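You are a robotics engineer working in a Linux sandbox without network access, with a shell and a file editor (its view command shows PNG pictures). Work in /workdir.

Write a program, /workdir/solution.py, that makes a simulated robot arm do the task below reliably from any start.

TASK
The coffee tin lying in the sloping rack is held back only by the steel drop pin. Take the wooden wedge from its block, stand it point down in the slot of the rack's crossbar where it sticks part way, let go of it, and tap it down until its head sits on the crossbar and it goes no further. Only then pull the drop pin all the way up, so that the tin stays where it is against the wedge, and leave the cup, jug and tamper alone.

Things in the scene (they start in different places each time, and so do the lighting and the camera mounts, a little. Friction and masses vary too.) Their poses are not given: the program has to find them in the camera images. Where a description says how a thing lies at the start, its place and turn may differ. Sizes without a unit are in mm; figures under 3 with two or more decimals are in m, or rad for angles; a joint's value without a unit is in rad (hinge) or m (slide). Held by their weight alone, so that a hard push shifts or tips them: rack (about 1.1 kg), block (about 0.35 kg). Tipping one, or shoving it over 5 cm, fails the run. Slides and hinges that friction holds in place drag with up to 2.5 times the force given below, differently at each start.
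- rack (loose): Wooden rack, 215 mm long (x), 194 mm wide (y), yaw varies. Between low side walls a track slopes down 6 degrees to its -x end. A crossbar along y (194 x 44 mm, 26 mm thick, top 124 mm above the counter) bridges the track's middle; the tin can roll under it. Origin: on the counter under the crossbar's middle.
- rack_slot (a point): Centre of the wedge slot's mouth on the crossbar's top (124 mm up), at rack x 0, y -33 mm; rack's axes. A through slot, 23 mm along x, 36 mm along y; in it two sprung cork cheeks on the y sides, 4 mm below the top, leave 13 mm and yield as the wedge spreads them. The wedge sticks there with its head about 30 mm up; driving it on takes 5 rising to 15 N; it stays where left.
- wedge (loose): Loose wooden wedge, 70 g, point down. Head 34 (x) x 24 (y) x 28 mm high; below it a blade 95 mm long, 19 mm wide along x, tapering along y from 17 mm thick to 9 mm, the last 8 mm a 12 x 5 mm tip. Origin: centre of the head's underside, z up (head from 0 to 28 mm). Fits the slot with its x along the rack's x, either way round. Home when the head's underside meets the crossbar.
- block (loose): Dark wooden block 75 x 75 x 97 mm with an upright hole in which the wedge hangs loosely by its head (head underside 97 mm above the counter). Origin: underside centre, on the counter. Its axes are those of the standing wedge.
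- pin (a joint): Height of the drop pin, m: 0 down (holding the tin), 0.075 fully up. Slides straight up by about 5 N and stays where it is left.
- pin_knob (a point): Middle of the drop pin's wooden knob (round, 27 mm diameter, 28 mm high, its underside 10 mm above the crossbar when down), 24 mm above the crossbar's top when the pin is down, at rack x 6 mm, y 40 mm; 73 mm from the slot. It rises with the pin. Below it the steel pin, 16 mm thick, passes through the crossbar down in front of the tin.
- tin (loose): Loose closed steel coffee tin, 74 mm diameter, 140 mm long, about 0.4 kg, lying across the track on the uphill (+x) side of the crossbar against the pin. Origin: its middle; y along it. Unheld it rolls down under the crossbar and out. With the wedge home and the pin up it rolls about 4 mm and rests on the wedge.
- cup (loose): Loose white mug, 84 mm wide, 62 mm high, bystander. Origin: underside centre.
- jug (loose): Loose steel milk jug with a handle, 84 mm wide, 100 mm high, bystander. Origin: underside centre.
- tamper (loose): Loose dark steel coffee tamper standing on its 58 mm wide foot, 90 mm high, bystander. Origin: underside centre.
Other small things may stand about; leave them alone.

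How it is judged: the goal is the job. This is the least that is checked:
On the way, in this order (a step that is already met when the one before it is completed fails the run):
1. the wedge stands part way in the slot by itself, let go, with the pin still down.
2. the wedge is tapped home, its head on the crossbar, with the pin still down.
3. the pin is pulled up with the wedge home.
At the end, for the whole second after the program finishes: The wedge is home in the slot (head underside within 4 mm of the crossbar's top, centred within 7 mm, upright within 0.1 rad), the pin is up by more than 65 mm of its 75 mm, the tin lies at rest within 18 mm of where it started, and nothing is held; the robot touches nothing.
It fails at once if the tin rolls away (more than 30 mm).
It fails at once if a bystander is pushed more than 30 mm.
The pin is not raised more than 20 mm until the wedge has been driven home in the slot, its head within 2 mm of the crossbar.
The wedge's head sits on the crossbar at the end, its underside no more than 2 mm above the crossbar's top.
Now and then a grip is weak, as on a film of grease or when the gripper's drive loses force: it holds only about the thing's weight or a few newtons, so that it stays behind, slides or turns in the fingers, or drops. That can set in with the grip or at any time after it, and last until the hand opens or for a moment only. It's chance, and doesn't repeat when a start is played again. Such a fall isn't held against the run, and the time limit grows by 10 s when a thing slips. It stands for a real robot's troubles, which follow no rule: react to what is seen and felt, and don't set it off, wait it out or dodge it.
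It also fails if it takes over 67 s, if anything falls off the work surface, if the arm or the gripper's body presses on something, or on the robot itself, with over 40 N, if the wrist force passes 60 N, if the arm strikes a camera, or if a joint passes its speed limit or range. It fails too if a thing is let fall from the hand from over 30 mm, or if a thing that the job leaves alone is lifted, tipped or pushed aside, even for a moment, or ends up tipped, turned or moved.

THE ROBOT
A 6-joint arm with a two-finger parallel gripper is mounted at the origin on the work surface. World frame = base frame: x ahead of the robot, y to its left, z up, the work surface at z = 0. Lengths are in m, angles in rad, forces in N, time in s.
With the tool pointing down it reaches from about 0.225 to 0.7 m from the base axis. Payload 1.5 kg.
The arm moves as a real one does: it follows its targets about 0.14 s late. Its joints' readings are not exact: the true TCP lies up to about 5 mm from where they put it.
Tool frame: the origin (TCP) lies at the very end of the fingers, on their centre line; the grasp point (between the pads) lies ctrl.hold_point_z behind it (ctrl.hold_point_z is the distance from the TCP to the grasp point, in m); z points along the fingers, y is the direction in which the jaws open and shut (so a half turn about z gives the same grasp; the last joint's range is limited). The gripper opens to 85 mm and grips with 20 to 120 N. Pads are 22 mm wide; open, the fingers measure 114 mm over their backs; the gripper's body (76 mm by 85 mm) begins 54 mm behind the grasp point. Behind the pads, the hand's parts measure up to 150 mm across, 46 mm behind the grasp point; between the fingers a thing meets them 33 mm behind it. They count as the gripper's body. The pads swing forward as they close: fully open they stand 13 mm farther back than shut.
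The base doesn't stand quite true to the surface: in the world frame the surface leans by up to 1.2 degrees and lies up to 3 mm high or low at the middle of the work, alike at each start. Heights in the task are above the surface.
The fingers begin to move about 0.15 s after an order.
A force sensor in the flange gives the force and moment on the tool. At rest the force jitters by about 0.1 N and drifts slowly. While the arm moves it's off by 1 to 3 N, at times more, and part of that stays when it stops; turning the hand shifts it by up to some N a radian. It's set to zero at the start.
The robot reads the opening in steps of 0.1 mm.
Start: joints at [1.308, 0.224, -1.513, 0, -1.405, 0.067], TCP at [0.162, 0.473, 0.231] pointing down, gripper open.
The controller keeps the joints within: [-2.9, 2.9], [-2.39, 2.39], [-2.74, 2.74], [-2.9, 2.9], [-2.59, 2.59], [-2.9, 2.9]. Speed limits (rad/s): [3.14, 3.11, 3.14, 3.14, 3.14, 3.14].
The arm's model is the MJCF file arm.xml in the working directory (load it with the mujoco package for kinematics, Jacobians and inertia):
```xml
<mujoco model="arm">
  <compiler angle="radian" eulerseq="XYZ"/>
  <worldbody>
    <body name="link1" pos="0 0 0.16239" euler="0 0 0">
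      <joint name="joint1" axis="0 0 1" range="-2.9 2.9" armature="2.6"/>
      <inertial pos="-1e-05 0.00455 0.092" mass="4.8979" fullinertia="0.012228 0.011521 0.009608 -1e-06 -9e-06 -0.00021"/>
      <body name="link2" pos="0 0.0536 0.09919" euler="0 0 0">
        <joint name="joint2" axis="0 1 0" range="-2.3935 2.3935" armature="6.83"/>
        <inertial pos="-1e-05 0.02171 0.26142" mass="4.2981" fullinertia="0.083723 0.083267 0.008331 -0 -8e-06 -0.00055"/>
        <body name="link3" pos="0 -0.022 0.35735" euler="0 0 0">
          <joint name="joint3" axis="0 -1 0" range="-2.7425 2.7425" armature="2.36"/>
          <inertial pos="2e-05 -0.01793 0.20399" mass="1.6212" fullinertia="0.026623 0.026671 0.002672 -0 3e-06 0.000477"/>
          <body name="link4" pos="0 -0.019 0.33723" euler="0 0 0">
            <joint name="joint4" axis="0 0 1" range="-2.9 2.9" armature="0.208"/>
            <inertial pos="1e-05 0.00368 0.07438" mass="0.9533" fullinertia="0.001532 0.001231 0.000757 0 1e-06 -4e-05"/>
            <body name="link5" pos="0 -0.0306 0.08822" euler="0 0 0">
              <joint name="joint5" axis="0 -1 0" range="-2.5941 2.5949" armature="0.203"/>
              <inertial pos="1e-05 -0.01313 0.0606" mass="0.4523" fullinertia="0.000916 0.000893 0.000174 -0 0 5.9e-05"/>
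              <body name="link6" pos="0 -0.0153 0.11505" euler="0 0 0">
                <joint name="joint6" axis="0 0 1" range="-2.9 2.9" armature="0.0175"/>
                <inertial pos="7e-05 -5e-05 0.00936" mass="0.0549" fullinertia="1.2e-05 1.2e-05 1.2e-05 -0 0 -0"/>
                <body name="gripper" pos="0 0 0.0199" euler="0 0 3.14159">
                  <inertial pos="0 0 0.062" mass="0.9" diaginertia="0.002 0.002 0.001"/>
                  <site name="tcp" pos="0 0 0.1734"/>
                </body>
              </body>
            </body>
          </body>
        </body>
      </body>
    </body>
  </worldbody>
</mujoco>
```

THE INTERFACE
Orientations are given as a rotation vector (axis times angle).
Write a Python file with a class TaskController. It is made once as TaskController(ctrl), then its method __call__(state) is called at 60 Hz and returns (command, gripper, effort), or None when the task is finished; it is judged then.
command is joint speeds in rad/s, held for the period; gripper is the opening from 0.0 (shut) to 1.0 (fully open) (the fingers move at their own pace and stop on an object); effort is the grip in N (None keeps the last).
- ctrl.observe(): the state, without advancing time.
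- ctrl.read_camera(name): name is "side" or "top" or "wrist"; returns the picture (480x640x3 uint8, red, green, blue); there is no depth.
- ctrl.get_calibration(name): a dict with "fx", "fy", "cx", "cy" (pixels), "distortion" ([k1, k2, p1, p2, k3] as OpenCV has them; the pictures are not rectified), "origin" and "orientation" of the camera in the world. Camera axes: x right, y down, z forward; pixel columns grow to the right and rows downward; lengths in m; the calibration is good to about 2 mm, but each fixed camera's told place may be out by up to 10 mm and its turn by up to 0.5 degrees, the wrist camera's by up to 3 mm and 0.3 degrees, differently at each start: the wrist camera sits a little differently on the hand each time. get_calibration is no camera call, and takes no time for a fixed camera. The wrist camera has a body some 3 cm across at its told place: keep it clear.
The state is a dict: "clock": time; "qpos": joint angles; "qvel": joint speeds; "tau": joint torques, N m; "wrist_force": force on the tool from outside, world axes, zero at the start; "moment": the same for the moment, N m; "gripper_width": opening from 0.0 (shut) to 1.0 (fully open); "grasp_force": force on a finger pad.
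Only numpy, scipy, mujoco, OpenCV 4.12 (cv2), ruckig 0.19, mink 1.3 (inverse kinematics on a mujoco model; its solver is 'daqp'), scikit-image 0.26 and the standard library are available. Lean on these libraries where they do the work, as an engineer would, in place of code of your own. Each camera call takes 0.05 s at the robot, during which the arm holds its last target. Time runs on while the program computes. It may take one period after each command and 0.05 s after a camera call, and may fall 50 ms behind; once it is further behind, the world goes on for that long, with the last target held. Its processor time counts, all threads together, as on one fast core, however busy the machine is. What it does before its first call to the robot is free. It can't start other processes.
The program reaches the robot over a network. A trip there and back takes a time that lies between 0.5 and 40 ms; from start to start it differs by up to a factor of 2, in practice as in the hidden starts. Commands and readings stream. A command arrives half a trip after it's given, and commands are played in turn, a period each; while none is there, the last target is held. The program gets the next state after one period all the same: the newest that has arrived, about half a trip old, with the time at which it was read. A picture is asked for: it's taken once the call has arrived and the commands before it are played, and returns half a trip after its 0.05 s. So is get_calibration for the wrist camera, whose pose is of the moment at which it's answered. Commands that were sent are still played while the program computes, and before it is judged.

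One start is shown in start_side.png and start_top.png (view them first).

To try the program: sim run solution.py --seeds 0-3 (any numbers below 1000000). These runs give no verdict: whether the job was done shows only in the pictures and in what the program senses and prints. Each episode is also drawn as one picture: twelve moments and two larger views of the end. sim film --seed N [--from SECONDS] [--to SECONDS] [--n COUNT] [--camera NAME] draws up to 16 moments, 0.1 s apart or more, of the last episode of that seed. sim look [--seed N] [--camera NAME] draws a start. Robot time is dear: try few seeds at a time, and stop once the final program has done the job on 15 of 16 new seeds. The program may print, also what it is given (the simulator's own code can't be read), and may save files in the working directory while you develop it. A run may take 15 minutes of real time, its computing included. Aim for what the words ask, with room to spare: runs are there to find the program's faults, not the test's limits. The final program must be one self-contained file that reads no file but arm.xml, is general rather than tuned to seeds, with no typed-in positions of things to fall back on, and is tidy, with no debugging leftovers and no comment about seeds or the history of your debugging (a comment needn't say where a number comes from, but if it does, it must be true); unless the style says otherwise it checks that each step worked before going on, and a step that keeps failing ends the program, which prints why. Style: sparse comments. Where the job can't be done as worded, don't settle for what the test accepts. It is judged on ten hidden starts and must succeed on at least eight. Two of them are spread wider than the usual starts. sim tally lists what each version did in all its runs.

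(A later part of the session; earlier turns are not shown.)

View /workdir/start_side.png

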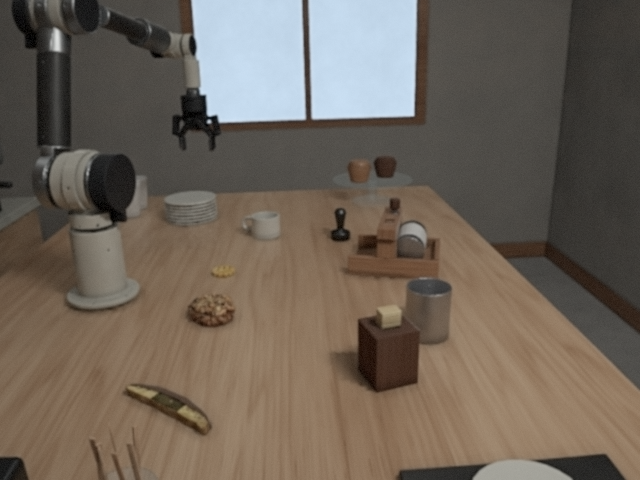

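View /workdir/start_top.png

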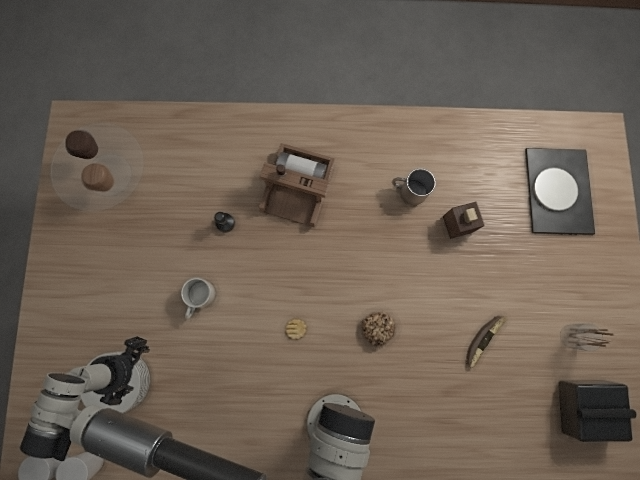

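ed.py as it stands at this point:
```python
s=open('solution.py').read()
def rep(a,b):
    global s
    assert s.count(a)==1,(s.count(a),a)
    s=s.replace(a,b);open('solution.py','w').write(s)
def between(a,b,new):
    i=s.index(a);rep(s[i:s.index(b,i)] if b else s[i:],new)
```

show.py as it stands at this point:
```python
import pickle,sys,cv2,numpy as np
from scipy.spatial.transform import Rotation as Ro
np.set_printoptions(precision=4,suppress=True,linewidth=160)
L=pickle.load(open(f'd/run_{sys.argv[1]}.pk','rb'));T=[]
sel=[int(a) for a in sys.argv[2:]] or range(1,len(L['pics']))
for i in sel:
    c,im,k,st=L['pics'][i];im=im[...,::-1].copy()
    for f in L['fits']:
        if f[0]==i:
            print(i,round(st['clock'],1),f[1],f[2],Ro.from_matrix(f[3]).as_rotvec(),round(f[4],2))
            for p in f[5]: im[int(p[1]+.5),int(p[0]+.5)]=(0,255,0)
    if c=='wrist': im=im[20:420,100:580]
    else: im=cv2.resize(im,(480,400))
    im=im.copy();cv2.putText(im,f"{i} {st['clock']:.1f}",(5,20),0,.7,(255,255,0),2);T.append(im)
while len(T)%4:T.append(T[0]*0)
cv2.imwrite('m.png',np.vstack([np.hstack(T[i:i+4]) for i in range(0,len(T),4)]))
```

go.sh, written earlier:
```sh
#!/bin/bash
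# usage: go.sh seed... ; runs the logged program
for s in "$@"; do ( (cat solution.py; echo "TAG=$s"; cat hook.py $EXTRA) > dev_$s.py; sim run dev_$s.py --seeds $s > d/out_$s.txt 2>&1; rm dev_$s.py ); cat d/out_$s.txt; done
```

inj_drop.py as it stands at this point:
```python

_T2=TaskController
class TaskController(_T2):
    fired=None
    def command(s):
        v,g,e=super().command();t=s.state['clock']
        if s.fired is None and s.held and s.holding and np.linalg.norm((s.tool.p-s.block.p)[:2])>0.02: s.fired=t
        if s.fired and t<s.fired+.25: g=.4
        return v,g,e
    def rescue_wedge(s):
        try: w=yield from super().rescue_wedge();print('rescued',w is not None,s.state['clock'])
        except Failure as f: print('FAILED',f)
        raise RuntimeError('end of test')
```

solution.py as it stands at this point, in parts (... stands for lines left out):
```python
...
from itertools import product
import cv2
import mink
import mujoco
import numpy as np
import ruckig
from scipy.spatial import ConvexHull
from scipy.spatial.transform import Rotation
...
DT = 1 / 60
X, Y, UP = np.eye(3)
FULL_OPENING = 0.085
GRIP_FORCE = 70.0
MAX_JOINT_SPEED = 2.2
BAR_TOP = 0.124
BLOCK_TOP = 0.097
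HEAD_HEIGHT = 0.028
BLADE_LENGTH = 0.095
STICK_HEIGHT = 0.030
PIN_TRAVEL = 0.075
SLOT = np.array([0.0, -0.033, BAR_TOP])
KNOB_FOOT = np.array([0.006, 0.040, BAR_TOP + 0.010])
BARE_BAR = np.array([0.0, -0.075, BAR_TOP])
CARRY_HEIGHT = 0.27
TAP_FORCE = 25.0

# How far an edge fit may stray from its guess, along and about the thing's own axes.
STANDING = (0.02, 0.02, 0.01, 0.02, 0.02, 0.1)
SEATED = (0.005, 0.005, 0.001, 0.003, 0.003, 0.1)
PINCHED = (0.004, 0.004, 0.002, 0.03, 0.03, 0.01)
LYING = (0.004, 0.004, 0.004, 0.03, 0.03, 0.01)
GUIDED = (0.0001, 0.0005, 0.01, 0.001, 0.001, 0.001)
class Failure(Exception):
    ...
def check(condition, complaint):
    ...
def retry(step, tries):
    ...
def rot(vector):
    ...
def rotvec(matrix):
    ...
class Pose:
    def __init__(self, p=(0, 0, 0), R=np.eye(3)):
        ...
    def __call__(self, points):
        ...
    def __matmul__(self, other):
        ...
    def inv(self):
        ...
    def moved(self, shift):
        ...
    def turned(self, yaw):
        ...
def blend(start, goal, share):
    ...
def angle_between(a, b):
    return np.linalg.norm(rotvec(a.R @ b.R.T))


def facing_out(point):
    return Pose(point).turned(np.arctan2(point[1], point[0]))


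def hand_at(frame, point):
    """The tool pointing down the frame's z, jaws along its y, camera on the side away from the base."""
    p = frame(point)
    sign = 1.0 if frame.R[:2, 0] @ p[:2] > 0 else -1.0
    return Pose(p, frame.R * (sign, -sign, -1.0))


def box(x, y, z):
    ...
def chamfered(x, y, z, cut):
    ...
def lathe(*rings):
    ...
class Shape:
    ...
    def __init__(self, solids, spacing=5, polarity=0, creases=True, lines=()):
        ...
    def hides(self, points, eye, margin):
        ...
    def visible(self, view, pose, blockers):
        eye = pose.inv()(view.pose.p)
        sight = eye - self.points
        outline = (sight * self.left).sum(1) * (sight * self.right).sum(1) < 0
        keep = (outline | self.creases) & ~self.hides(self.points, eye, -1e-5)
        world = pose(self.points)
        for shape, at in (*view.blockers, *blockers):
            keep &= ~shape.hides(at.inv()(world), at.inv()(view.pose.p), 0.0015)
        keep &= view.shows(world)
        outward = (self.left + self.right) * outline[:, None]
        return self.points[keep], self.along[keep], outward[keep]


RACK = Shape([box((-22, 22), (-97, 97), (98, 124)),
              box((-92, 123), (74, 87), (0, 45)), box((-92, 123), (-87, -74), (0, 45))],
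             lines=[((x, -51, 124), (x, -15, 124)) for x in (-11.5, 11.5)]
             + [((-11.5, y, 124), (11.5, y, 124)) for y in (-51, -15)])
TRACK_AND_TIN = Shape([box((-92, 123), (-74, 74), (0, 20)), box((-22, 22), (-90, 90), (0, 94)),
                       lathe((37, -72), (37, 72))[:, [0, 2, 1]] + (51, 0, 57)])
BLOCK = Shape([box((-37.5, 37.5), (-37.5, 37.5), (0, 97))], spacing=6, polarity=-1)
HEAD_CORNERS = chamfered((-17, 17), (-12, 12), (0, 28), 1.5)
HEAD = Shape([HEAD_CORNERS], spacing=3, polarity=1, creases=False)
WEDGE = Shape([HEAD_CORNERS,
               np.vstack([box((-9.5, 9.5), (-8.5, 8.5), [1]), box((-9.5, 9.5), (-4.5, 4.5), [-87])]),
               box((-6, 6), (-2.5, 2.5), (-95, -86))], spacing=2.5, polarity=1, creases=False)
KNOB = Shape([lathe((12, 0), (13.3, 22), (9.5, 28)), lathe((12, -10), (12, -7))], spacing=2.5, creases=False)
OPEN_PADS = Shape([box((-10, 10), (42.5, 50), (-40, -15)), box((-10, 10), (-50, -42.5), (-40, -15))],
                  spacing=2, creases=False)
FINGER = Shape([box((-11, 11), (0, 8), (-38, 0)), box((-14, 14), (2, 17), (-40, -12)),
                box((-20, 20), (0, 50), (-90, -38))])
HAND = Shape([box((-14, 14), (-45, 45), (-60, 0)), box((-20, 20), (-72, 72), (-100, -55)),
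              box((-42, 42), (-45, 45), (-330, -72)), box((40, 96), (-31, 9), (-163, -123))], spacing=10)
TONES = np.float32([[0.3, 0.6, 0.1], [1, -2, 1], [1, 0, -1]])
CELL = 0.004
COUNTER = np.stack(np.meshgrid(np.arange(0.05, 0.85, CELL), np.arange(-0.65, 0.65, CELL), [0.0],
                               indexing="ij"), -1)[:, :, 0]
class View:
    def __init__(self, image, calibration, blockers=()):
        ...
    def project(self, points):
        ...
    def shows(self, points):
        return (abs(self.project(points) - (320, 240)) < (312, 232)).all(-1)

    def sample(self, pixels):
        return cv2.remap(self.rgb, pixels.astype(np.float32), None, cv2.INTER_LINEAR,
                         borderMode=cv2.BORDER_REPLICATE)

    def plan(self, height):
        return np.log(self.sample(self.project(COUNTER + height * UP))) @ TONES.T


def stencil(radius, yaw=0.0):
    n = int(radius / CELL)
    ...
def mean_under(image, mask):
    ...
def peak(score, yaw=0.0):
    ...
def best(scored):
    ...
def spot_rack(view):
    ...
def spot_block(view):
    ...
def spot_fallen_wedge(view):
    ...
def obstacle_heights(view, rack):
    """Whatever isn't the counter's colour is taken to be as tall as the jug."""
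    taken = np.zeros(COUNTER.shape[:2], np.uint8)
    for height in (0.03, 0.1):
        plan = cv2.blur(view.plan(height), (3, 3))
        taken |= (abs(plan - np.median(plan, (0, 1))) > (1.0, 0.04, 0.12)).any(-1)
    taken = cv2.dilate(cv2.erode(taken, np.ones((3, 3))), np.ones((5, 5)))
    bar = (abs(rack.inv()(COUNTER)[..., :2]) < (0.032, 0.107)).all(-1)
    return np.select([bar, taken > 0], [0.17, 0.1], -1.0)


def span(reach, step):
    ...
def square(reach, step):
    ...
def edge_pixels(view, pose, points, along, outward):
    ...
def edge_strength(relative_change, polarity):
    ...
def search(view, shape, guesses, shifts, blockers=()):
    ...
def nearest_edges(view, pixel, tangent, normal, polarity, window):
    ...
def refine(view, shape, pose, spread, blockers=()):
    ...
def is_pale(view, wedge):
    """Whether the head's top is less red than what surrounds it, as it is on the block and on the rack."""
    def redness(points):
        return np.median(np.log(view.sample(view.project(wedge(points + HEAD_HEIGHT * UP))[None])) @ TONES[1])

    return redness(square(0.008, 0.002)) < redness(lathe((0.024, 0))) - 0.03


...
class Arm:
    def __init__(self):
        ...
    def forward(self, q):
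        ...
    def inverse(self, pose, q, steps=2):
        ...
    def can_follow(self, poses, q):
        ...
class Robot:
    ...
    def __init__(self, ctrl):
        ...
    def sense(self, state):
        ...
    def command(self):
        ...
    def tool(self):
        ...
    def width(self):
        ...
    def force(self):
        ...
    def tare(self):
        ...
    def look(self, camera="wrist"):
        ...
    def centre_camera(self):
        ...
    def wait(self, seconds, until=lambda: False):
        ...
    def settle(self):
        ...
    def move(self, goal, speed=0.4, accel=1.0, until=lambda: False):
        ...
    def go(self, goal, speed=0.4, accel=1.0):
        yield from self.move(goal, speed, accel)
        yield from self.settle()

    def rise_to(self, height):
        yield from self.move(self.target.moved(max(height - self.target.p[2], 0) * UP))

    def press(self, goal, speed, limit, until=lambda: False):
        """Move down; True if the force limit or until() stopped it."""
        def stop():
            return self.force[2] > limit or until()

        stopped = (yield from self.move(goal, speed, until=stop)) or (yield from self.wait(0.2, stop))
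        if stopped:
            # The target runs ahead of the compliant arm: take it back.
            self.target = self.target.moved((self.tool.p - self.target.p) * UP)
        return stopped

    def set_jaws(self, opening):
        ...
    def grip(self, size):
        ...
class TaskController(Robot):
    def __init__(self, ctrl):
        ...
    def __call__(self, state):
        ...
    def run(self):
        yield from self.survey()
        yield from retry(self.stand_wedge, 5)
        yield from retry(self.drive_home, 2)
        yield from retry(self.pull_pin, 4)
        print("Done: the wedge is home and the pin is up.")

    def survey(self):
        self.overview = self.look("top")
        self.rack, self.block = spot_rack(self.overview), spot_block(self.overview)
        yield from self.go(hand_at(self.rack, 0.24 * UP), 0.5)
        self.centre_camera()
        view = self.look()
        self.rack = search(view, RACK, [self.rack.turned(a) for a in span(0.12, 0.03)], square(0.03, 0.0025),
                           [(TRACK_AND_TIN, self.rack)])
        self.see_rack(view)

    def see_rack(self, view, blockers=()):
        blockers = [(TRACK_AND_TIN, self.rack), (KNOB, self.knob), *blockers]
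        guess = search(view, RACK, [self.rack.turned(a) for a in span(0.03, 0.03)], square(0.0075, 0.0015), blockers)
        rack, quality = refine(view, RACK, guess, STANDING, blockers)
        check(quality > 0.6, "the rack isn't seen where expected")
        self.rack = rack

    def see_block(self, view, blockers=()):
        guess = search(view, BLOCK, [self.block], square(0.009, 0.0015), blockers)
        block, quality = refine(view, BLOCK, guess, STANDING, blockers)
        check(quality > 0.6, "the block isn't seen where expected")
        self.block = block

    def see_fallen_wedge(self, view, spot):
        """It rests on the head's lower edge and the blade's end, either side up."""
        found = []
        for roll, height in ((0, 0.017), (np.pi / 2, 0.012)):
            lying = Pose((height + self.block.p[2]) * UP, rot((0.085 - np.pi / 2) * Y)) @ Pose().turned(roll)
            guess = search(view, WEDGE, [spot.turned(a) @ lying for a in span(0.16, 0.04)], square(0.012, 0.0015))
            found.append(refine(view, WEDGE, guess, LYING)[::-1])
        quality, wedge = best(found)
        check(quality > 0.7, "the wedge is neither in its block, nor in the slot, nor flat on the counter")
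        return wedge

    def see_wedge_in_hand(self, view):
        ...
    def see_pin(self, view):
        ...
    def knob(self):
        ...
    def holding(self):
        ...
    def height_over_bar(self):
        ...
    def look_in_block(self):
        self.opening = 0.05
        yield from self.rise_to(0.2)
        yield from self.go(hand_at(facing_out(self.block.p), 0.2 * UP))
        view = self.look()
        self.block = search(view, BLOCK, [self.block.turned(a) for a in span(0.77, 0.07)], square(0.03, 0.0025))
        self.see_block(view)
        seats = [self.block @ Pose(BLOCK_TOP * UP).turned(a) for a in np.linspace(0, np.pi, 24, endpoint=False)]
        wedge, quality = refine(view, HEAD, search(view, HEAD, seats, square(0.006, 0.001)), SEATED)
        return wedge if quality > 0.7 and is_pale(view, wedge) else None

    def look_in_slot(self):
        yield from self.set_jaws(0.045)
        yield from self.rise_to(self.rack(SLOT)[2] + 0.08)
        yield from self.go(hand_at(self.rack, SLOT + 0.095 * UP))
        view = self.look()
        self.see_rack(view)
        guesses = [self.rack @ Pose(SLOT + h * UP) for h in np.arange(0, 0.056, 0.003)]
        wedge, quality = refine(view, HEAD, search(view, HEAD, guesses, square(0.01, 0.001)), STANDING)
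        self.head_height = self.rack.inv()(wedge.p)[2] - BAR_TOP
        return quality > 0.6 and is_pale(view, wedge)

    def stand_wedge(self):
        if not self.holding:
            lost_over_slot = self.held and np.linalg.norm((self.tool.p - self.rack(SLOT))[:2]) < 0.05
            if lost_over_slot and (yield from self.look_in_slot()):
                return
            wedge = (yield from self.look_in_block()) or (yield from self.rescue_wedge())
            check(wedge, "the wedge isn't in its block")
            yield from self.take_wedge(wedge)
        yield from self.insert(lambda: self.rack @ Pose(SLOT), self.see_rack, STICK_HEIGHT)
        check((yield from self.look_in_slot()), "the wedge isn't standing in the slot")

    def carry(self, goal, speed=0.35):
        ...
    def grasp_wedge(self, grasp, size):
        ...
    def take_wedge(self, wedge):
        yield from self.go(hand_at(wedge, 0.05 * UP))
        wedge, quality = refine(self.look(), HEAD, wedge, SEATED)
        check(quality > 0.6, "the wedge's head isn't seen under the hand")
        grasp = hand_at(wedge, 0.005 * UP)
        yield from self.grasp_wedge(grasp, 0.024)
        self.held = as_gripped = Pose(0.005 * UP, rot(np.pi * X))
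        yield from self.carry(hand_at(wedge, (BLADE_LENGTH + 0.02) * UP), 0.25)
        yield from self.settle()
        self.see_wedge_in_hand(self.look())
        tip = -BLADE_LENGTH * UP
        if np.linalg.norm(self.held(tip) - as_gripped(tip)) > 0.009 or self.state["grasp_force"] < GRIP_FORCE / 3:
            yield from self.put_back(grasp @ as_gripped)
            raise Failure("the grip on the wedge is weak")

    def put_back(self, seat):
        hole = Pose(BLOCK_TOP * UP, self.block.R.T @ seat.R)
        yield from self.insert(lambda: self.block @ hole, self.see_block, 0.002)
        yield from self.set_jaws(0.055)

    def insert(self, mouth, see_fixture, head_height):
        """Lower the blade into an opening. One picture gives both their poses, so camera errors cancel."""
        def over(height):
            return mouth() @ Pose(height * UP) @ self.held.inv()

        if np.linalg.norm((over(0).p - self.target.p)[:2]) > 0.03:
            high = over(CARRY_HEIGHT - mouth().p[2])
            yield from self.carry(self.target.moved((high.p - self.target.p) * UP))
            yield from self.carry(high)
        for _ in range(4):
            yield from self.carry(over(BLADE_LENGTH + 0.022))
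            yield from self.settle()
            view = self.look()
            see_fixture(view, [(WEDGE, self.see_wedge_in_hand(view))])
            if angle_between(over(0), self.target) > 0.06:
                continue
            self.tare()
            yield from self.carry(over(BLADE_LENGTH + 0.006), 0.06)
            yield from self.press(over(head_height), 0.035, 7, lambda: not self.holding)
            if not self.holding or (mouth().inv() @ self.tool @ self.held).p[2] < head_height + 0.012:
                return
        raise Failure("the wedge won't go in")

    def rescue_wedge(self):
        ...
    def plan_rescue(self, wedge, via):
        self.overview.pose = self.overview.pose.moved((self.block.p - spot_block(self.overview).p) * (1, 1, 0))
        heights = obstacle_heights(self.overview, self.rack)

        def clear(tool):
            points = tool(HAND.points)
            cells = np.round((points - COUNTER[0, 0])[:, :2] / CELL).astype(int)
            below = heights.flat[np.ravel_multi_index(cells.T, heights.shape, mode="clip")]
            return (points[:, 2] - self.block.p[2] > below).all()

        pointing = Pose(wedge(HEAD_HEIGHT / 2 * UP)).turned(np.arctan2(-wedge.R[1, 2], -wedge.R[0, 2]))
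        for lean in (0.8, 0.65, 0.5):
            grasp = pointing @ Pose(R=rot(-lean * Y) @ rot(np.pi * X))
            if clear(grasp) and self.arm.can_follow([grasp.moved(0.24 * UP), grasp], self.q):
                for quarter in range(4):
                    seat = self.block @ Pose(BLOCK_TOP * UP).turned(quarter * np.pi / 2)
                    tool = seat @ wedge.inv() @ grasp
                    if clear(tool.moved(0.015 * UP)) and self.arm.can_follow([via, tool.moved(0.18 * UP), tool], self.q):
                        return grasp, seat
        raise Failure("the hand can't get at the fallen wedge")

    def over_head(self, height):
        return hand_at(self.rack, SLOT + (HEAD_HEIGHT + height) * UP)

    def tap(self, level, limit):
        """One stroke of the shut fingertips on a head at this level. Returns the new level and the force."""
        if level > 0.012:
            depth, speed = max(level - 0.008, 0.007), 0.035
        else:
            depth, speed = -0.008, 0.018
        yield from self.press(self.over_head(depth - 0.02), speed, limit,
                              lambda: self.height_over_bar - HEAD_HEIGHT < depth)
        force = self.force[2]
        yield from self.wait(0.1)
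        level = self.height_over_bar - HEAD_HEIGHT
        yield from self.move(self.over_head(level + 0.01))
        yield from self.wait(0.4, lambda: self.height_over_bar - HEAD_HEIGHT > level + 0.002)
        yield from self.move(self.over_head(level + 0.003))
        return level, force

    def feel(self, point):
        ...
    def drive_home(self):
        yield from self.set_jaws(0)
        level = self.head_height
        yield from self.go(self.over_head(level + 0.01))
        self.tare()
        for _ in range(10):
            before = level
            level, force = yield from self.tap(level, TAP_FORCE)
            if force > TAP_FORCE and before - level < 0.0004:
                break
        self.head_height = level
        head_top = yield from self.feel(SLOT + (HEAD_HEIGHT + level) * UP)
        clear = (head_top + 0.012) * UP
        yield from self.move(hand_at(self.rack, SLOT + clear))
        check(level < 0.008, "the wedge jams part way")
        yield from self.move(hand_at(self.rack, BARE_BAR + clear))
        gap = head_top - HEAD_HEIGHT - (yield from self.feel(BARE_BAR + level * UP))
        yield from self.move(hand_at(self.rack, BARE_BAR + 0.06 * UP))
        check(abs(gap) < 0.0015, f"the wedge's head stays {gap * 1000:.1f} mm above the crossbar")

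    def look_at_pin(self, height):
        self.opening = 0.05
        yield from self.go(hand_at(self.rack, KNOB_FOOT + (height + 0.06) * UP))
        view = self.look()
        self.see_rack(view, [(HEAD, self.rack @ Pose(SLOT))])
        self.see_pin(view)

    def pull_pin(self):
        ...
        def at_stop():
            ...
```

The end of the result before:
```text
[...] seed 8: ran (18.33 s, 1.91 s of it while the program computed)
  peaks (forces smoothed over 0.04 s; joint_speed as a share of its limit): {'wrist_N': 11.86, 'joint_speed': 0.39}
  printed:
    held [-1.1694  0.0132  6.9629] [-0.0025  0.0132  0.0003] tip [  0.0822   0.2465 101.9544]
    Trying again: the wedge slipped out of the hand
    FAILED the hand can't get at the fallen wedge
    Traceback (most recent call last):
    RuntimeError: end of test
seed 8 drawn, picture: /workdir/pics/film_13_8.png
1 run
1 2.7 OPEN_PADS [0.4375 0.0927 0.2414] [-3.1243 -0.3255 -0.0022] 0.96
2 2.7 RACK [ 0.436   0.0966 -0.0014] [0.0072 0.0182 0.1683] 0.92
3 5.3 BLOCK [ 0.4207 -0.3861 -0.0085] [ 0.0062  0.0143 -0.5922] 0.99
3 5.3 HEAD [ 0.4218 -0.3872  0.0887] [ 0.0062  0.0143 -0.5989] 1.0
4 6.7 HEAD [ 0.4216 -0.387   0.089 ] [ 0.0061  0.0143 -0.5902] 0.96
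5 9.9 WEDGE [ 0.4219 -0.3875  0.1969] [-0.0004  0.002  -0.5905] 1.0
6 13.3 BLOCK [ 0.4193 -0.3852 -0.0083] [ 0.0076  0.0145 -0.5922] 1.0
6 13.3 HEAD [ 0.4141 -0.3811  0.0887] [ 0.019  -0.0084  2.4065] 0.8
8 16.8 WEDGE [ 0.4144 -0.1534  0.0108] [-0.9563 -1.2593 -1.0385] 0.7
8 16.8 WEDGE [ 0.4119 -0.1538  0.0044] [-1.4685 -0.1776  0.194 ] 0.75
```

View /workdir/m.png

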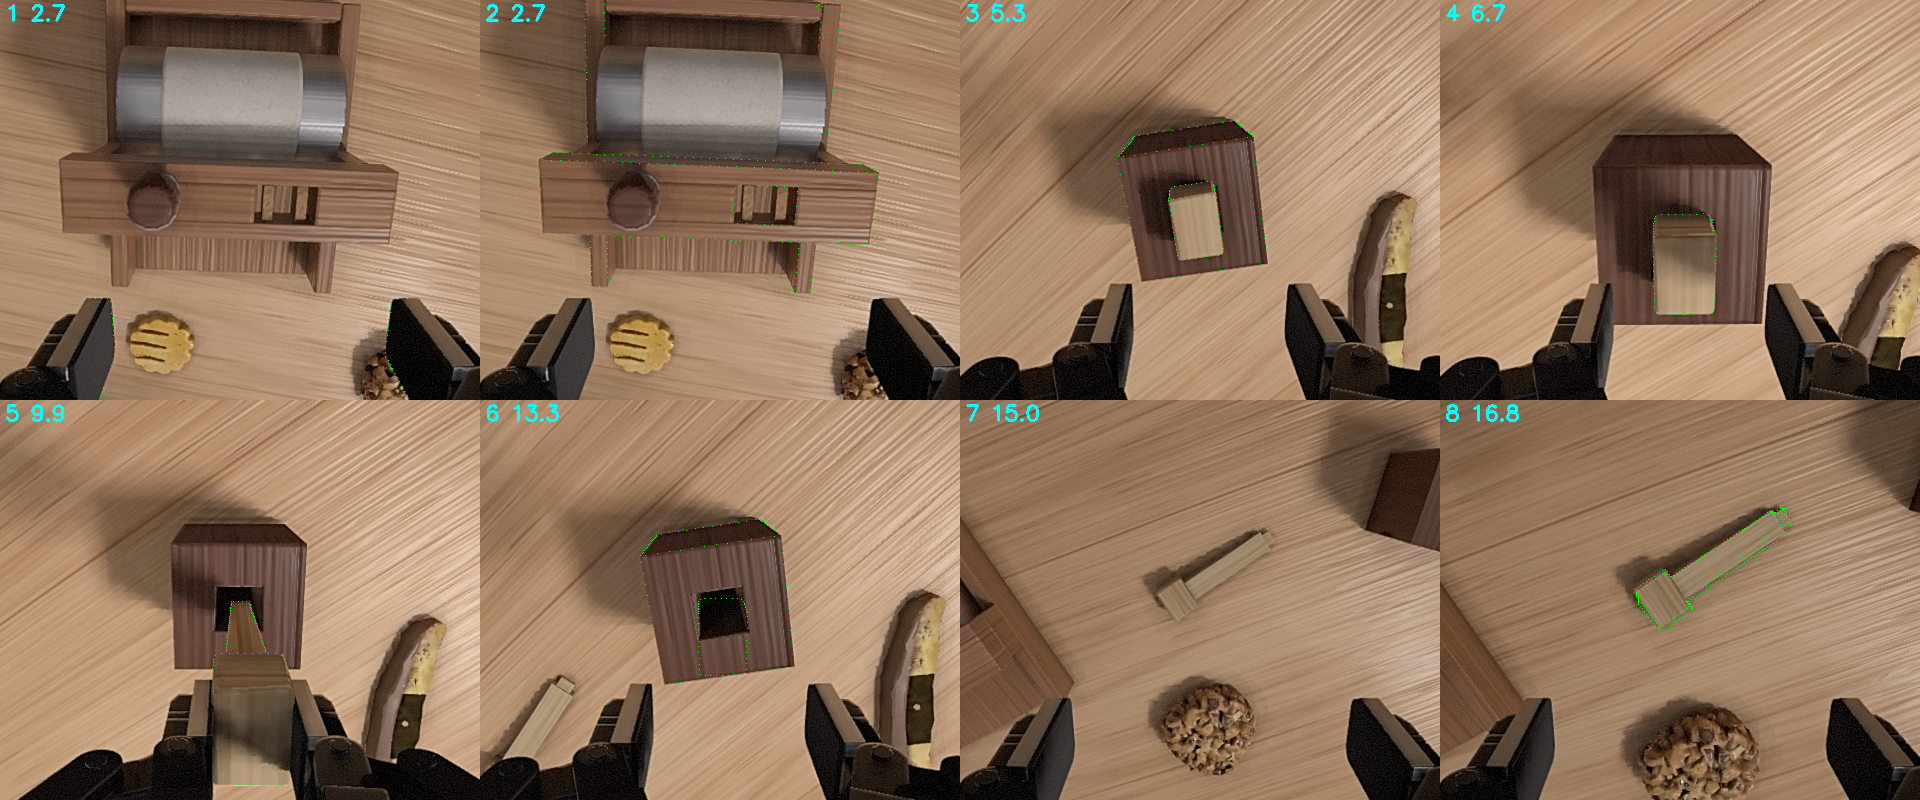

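```bash
cd /workdir; cp d/run_8.pk d/drop_8.pk; python - <<'E'
from ed import rep,between
between("    bar = (abs(rack","\n\ndef span",'''    local = rack.inv()(COUNTER)[..., :2]
    knob = np.linalg.norm(local - KNOB_FOOT[:2], axis=-1) < 0.03
    bar = (abs(local) < (0.03, 0.105)).all(-1)
    return np.select([knob, bar, taken > 0], [0.17, 0.13, 0.1], -1.0)
''')
rep("(0.8, 0.65, 0.5)","(0.8, 0.65, 0.5, 0.35, 0.2)")
E
cat > t9.py <<'E'
from solution import *
import pickle,solution,time,sys
np.set_printoptions(precision=4,suppress=True,linewidth=190)
class C:
    def __init__(s,p):s.p=p
    def observe(s):return s.p[3]
    def read_camera(s,n):return s.p[1]
    def get_calibration(s,n):return s.p[2]
D=pickle.load(open(sys.argv[1],'rb'));P=D['pics'];n=int(sys.argv[2]);T=[]
def rf(*a):
    r=refine(*a);v=a[0];print('q',r[1],r[0].p,r[0].R[2]);k=4
    im=cv2.resize(v.image[...,::-1],None,fx=k,fy=k,interpolation=cv2.INTER_CUBIC);Q=v.project(r[0](a[1].visible(v,r[0],())[0]))
    for p in Q: cv2.circle(im,tuple((((p+.5)*k-.5)*16).astype(int)),20,(0,255,0),-1,cv2.LINE_AA,4)
    x,y=((Q.max(0)+Q.min(0))/2).astype(int);T.append(im[(y-100)*k:(y+100)*k,(x-100)*k:(x+100)*k]);return r
solution.refine=rf
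get=lambda n:Pose(*[f for f in D['fits'] if f[1]==n][0][2:4])
spot=spot_fallen_wedge(View(*P[n][1:3]));print(spot.p)
t=TaskController(C(P[n+1]));t.rack=get('RACK');t.block=get('BLOCK');t.overview=View(*P[0][1:3])
w=t.see_fallen_wedge(t.look(),spot)
cf=t.arm.can_follow
def f(*a): r=cf(*a);print('follow',len(a[0]),r,t.arm.config.q);return r
t.arm.can_follow=f
try:
    t0=time.time();g,s=t.plan_rescue(w,hand_at(facing_out((t.block.p+t.rack(SLOT))*(.5,.5,0)),.27*UP));print(g.R,time.time()-t0)
except Failure as e:print(e)
H=obstacle_heights(t.overview,t.rack);pl=t.overview.sample(t.overview.project(COUNTER+.03*UP))[...,::-1]
pl[...,0]+=np.maximum(H,0)*800
cv2.imwrite('m.png',np.vstack([np.hstack(T[:2]),cv2.resize(np.clip(pl,0,255).astype(np.uint8)[::-1,::-1][20:170],(1600,738))]))
E
python t9.py d/drop_8.pk 7
```

View /workdir/m.png

```text
[ 0.422 -0.154  0.   ]
q 0.7034482758620689 [ 0.4143 -0.1534  0.0107] [0.9967 0.001  0.0806]
q 0.7583892617449665 [ 0.4119 -0.1538  0.0044] [ 0.0008 -0.9955  0.0944]
follow 2 True [ 0.0585  0.2842 -2.2433 -0.8259 -0.6963  2.0582]
follow 3 True [-1.1042  0.9304 -1.0507  0.8148 -1.7285  0.9531]
[[ 0.2089 -0.9713  0.1141]
 [-0.8524 -0.238  -0.4656]
 [ 0.4794  0.     -0.8776]] 0.10330414772033691
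```

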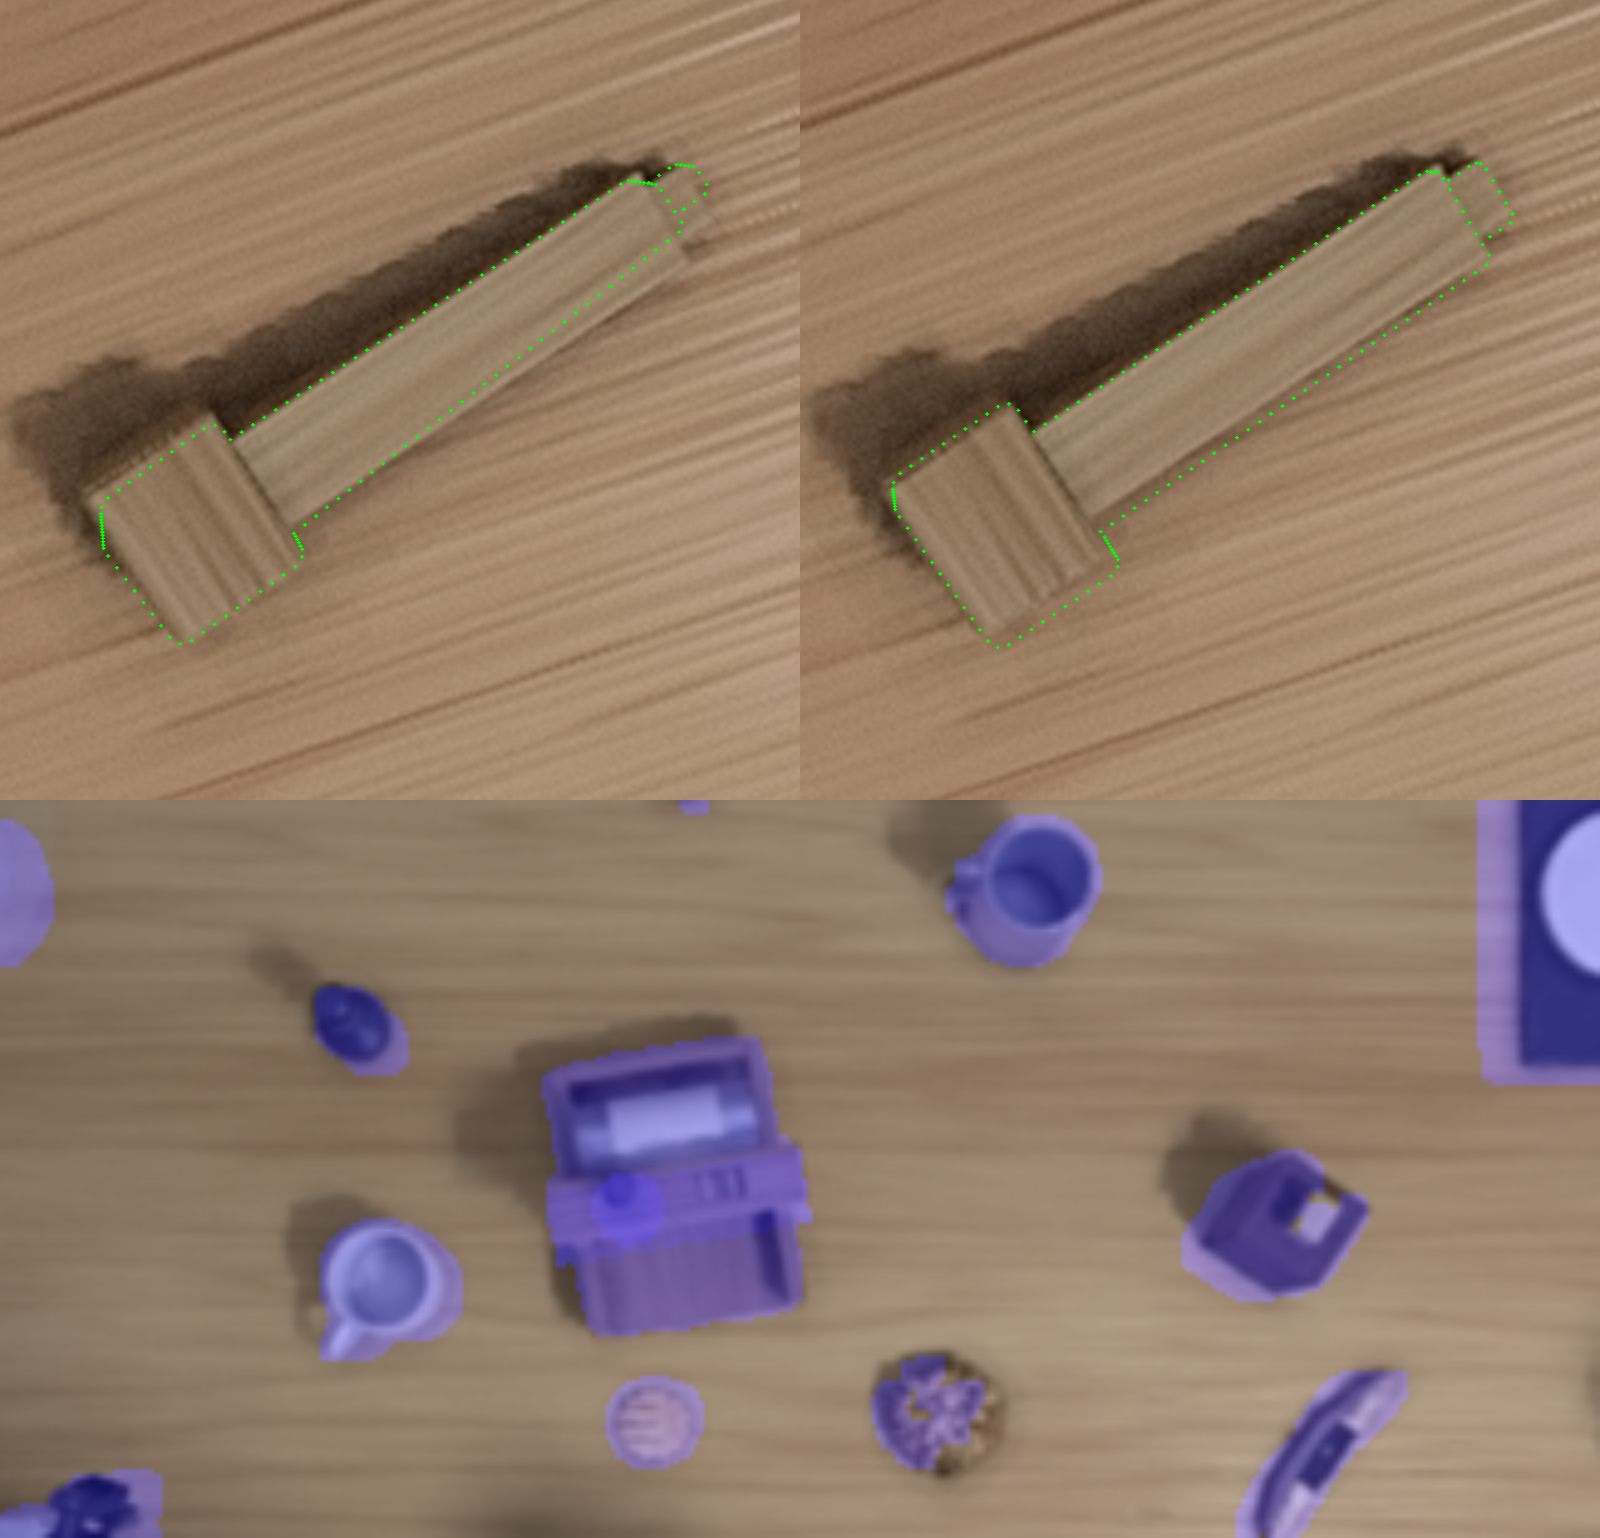

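```bash
cd /workdir; python - <<'E'
from ed import rep,between
between("WEDGE = Shape([HEAD_CORNERS,","KNOB = Shape",'''BLADE_SOLIDS = [np.vstack([box((-9.5, 9.5), (-8.5, 8.5), [1]), box((-9.5, 9.5), (-4.5, 4.5), [-87])]),
                box((-6, 6), (-2.5, 2.5), (-95, -86))]
WEDGE = Shape([HEAD_CORNERS, *BLADE_SOLIDS], spacing=2.5, polarity=1, creases=False)
FALLEN_WEDGE = Shape([box((-16.5, 16.5), (-11.5, 11.5), (0, 28)), *BLADE_SOLIDS], spacing=4, polarity=1)
''')
rep("search(view, WEDGE, [spot","search(view, FALLEN_WEDGE, [spot")
rep("refine(view, WEDGE, guess, LYING)","refine(view, FALLEN_WEDGE, guess, LYING)")
rep("cv2.dilate(cv2.erode(taken, np.ones((3, 3))), np.ones((5, 5)))","cv2.dilate(cv2.medianBlur(taken, 5), np.ones((5, 5)))")
E
python t9.py d/drop_8.pk 7; EXTRA=inj_drop.py ./go.sh 8 | grep -v '^      '; python show.py 8 $(python -c "
import pickle;print(*range(6,len(pickle.load(open('d/run_8.pk','rb'))['pics'])))")
```

View /workdir/m.png

```text
[ 0.422 -0.154  0.   ]
q 0.6131386861313869 [ 0.4142 -0.1534  0.01  ] [ 0.9965 -0.0004  0.0834]
q 0.7985611510791367 [ 0.4146 -0.1531  0.0034] [-0.0021 -0.9963  0.086 ]
follow 2 True [ 0.062   0.2987 -2.2269 -0.8171 -0.7063  2.0685]
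follow 3 True [-1.107   0.9337 -1.05    0.8215 -1.7315  0.9522]
[[ 0.1944 -0.9752  0.1062]
 [-0.8558 -0.2215 -0.4675]
 [ 0.4794  0.     -0.8776]] 0.10562753677368164
seed 8: ran (35.61 s, 2.42 s of it while the program computed)
  peaks (forces smoothed over 0.04 s; joint_speed as a share of its limit): {'wrist_N': 12.0, 'joint_speed': 0.68}
  printed:
    held [-1.2143  0.0687  7.1641] [0.0006 0.0213 0.0005] tip [  0.8048   0.0141 102.1426]
    Trying again: the wedge slipped out of the hand
    held [11.2853  0.4185  8.6873] [-0.793   0.7762 -1.4212] tip [91.5963  1.4224 59.4233]
    rescued True 34.0
    Traceback (most recent call last):
    RuntimeError: end of test
seed 8 drawn, picture: /workdir/pics/film_14_8.png
1 run
6 13.3 BLOCK [ 0.4193 -0.3852 -0.0083] [ 0.0074  0.0155 -0.5927] 0.99
6 13.3 HEAD [ 0.4167 -0.3851  0.0886] [ 0.0073  0.0156 -0.613 ] 0.8
8 16.8 FALLEN_WEDGE [ 0.4122 -0.1561  0.0068] [-0.9196 -1.2674 -1.0008] 0.56
8 16.8 FALLEN_WEDGE [ 0.4133 -0.1565  0.0038] [-1.4778 -0.177   0.1956] 0.79
9 26.9 WEDGE [ 0.4218 -0.3878  0.2061] [-0.0117  0.0309 -0.5938] 1.0
9 26.9 BLOCK [ 0.4193 -0.3858 -0.0077] [ 0.0076  0.0156 -0.5916] 1.0
10 34.0 BLOCK [ 0.4194 -0.385  -0.0083] [ 0.0076  0.0151 -0.5921] 0.98
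10 34.0 HEAD [ 0.4184 -0.3895  0.0887] [ 0.0078  0.015  -0.5759] 0.98
```

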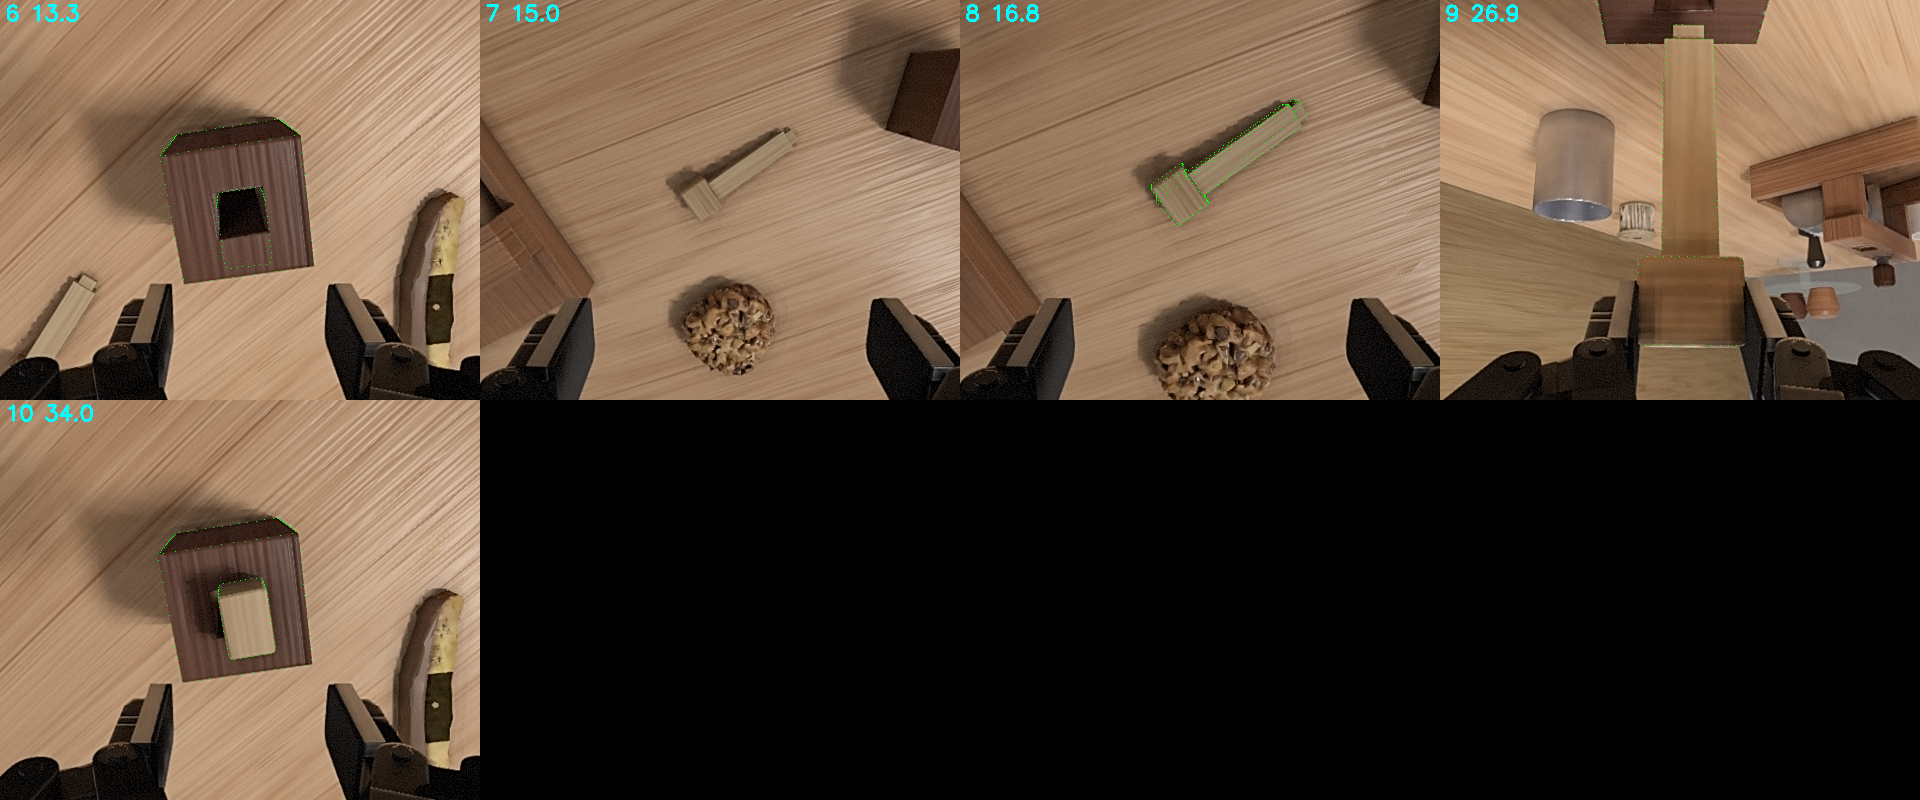

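```bash
cd /workdir; python - <<'E'
from ed import rep,between
between("def hand_at(","def box(",'''def hand_at(frame, point=(0, 0, 0)):
    """The tool pointing down the frame's z, jaws along its y, camera on its +x side."""
    return frame @ Pose(point, rot(np.pi * X))


''')
between("    def see_block","    def see_fallen","")
rep('''        self.block = search(view, BLOCK, [self.block.turned(a) for a in span(0.77, 0.07)], square(0.03, 0.0025))
        self.see_block(view)
        seats = [self.block @ Pose(BLOCK_TOP * UP).turned(a) for a in np.linspace(0, np.pi, 24, endpoint=False)]
''','''        guess = search(view, BLOCK, [self.block.turned(a) for a in span(0.77, 0.07)], square(0.03, 0.0025))
        block, quality = refine(view, BLOCK, guess, STANDING)
        check(quality > 0.6, "the block isn't seen where expected")
        self.block = block
        seats = [block @ Pose(BLOCK_TOP * UP).turned(a) for a in np.linspace(0, 2 * np.pi, 48, endpoint=False)]
        seats = [seat for seat in seats if seat.R[:2, 0] @ seat.p[:2] > 0]
''')
rep("        return quality > 0.6 and is_pale(view, wedge)","        return quality > (0.6 if is_pale(view, wedge) else 0.8)")
rep("self.see_rack, STICK_HEIGHT)","STICK_HEIGHT, self.see_rack)")
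rep("self.see_block, 0.002)","0.002)")
rep('''    def insert(self, mouth, see_fixture, head_height):
        """Lower the blade into an opening. One picture gives both their poses, so camera errors cancel."""''',
'''    def insert(self, mouth, head_height, see_mouth=lambda view, blockers: None):
        """Lower the blade into an opening. The same camera gives both their poses, so its errors cancel."""''')
rep("see_fixture(view","see_mouth(view")
rep("self.held = as_gripped = Pose(0.005 * UP, rot(np.pi * X))","self.held = as_gripped = grasp.inv() @ wedge")
rep("self.put_back(grasp @ as_gripped)","self.put_back(wedge)")
rep("pointing @ Pose(R=rot(-lean * Y) @ rot(np.pi * X))","hand_at(pointing @ Pose(R=rot(-lean * Y)))")
rep('check(quality > 0.7, "the wedge is neither','check(quality > 0.6, "the wedge is neither')
rep("def tap(self, level, limit):","def tap(self, level):")
rep("speed, limit,\n","speed, TAP_FORCE,\n")
rep("self.tap(level, TAP_FORCE)","self.tap(level)")
rep('''        yield from self.survey()
''','''        self.overview = self.look("top")
        self.rack, self.block = spot_rack(self.overview), spot_block(self.overview)
        yield from retry(self.find_rack, 3)
''')
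between("    def survey","        yield from self.go(hand_at(self.rack, 0.24","    def find_rack(self):\n")
rep('''        print("Done: the wedge is home and the pin is up.")''','''        check(self.sees_tin(self.look()), "the tin is no longer behind the crossbar")
        print("Done: the wedge is home, the pin is up and the tin is in place.")''')
rep('''    @property
    def knob''','''    def sees_tin(self, view):
        tin, bar = (view.tones_at(self.rack(square(0.008, 0.002) + p)) for p in (TIN_TOP, BARE_BAR))
        return tin[2] < 0.7 * bar[2]

    def sees_rack_lifted(self, view):
        blockers = [(TRACK_AND_TIN, self.rack), (HEAD, self.rack @ Pose(SLOT))]
        shifts = np.vstack([square(0.003, 0.001) + h * UP for h in np.arange(0, 0.015, 0.001)])
        return search(view, RACK, [self.rack], shifts, blockers).p[2] > self.rack.p[2] + 0.006

    @property
    def knob''')
rep("CARRY_HEIGHT = 0.27","TIN_TOP = np.array([0.05, 0.0, 0.094])\nCARRY_HEIGHT = 0.27")
rep('''    def plan(self, height)''','''    def tones_at(self, points):
        return np.median(np.log(self.sample(self.project(points)[None]))[0] @ TONES.T, 0)

    def plan(self, height)''')
between("    def redness(points)","\n\n# Robot",'''    top, ring = (view.tones_at(wedge(p + HEAD_HEIGHT * UP)) for p in (square(0.008, 0.002), lathe((0.024, 0))))
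    return top[1] < ring[1] - 0.03
''')
between("    def look_at_pin",None,'''    def look_at_pin(self):
        yield from self.set_jaws(0.05)
        yield from self.go(hand_at(self.knob, 0.06 * UP))
        view = self.look()
        self.see_rack(view, [(HEAD, self.rack @ Pose(SLOT))])
        self.see_pin(view)

    def pull_pin(self):
        yield from self.look_at_pin()
        self.tare()
        blocked = yield from self.press(hand_at(self.knob), 0.08, 10)
        check(not blocked, "the fingers met something on the way to the knob")
        yield from self.grip(0.027)
        check(self.holding, "the fingers missed the knob")
        travel = PIN_TRAVEL - (self.pin_height if self.pin_height > 0.004 else 0.0)
        end = self.height_over_bar + travel
        if travel > 0.02:
            yield from self.go(hand_at(self.knob, 0.013 * UP), 0.05)
            if self.force[2] < -8 and self.sees_rack_lifted(self.look()):
                yield from self.go(hand_at(self.knob), 0.02)
                raise Failure("the pin is so stiff that it lifts the rack")
        yield from self.move(hand_at(self.knob, max(travel - 0.004, 0) * UP), 0.05, until=lambda: self.force[2] < -22)
        drag = max(-self.force[2], 5)

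        def at_stop():
            left = end - self.height_over_bar
            return not self.holding or left < 0.0003 or -self.force[2] > drag + (2.5 if left < 0.002 else 6)

        # Creep the last bit: pulling on against the pin's stop would lift the rack.
        yield from self.move(hand_at(self.knob, (travel + 0.012) * UP), 0.007, until=at_stop)
        self.pin_height = PIN_TRAVEL
        yield from self.look_at_pin()
        check(self.pin_height > PIN_TRAVEL - 0.005, f"the pin is only {self.pin_height * 1000:.0f} mm up")
''')
E
cat >> hook.py <<'E'
    def sees_rack_lifted(s,v):
        bl=[(TRACK_AND_TIN, s.rack), (HEAD, s.rack @ Pose(SLOT))]
        sh=np.vstack([square(0.003, 0.001) + h * UP for h in np.arange(0, 0.015, 0.001)])
        print('lift?',[(search(v,RACK,[s.rack.moved(-d*UP)],sh,bl).p-s.rack.p+d*UP)*1e3 for d in (0,.01)],s.force)
        return super().sees_rack_lifted(v)
E
cat > inj_small.py <<'E'

_T2=TaskController
class TaskController(_T2):
    fired={}
    def command(s):
        v,g,e=super().command();t=s.state['clock']
        if s.held and s.holding:
            r=s.rack.inv()(s.tool.p)
            if np.linalg.norm((s.tool.p-s.block.p)[:2])<0.02 and s.tool.p[2]>.105: s.fired.setdefault('block',t)
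            if np.linalg.norm((r-SLOT)[:2])<.01 and r[2]<.222: s.fired.setdefault('slot',t)
            if np.linalg.norm((r-KNOB_FOOT)[:2])<.01 and r[2]>.16: s.fired.setdefault('pin',t)
        if any(t<f+(.7 if k=='pin' else .3) for k,f in s.fired.items()): g=.36
        return v,g,e
E
EXTRA=inj_small.py ./go.sh 8; python - <<'E'
s=open('inj_drop.py').read();open('inj_full.py','w').write(s[:s.index("    def rescue")])
E
EXTRA=inj_full.py ./go.sh 5 9
```

```text
seed 8: ran (50.4 s, 2.07 s of it while the program computed)
  peaks (forces smoothed over 0.04 s; joint_speed as a share of its limit): {'wrist_N': 32.86, 'joint_speed': 0.39}
  printed:
    Trying again: the wedge isn't seen in the hand
    held [-1.5795 -0.0116  7.8945] [-0.0021  0.0264 -0.0001] tip [  0.9312   0.1855 102.8611]
    held [-1.135   0.0245  6.9664] [-0.0003  0.0031  0.0006] tip [ -0.8418   0.0515 101.966 ]
    stands True 23.1 22.0
    tap 12.8/6 tap 4.9/7 tap -1.6/25 tap -1.6/25 feel 26.61 feel -1.22 pin -1.1 rack [435.786   96.7137  -1.8441]
    lift? [array([0., 0., 2.]), array([ 0.,  0., 12.])] [-1.1887 -0.1555 -8.5904]
    pin 33.5 rack [435.2634  96.796   -1.5358]
    Trying again: the pin is only 33 mm up
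    pin 34.7 rack [435.1653  96.8389  -1.9499]
    lift? [array([-1.,  0.,  0.]), array([-1.,  0., 10.])] [-1.2299 -0.2989 -8.0524]
    pin 74.3 rack [434.1243  97.9325  -1.6322]
    Done: the wedge is home, the pin is up and the tin is in place.
seed 8 drawn, picture: /workdir/pics/film_15_8.png
1 run
seed 5: ran (37.67 s, 4.3 s of it while the program computed)
  peaks (forces smoothed over 0.04 s; joint_speed as a share of its limit): {'wrist_N': 9.29, 'joint_speed': 0.44}
  printed:
    held [-0.4511 -0.0832  5.5813] [ 0.0023  0.014  -0.0005] tip [  0.8812  -0.299  100.5717]
    Trying again: the wedge slipped out of the hand
    Trying again: the hand can't get at the fallen wedge
    Trying again: the hand can't get at the fallen wedge
    Trying again: the hand can't get at the fallen wedge
    Stopped: the wedge is neither in its block, nor in the slot, nor flat on the counter
seed 5 drawn, picture: /workdir/pics/film_16_5.png
1 run
seed 9: stopped at 67.00 s: out of time (67.0 s, 2.69 s of it while the program computed)
  peaks (forces smoothed over 0.04 s; joint_speed as a share of its limit): {'wrist_N': 32.91, 'joint_speed': 0.6}
  printed:
    held [-0.2416 -0.0793  4.8614] [ 0.0036  0.0053 -0.0008] tip [ 0.2643 -0.4203 99.8595]
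    Trying again: the wedge slipped out of the hand
    held [14.182   0.7702 10.4228] [-0.8062  0.7766 -1.4119] tip [94.9767  2.7138 60.3571]
    held [-0.2943 -0.0862  4.7966] [ 0.0027  0.0028 -0.0007] tip [-0.0257 -0.3382 99.7959]
    held [-0.4113 -0.1851  5.2635] [ 0.0019  0.0033 -0.0011] tip [ -0.0972  -0.3697 100.2628]
    stands True 29.5 47.4
    tap 18.9/7 tap 8.6/8 tap -1.5/26 tap -1.5/27 feel 26.74 feel -0.90 pin -1.1 rack [583.1265 115.2213  -4.1962]
seed 9 drawn, picture: /workdir/pics/film_17_9.png
1 run
```

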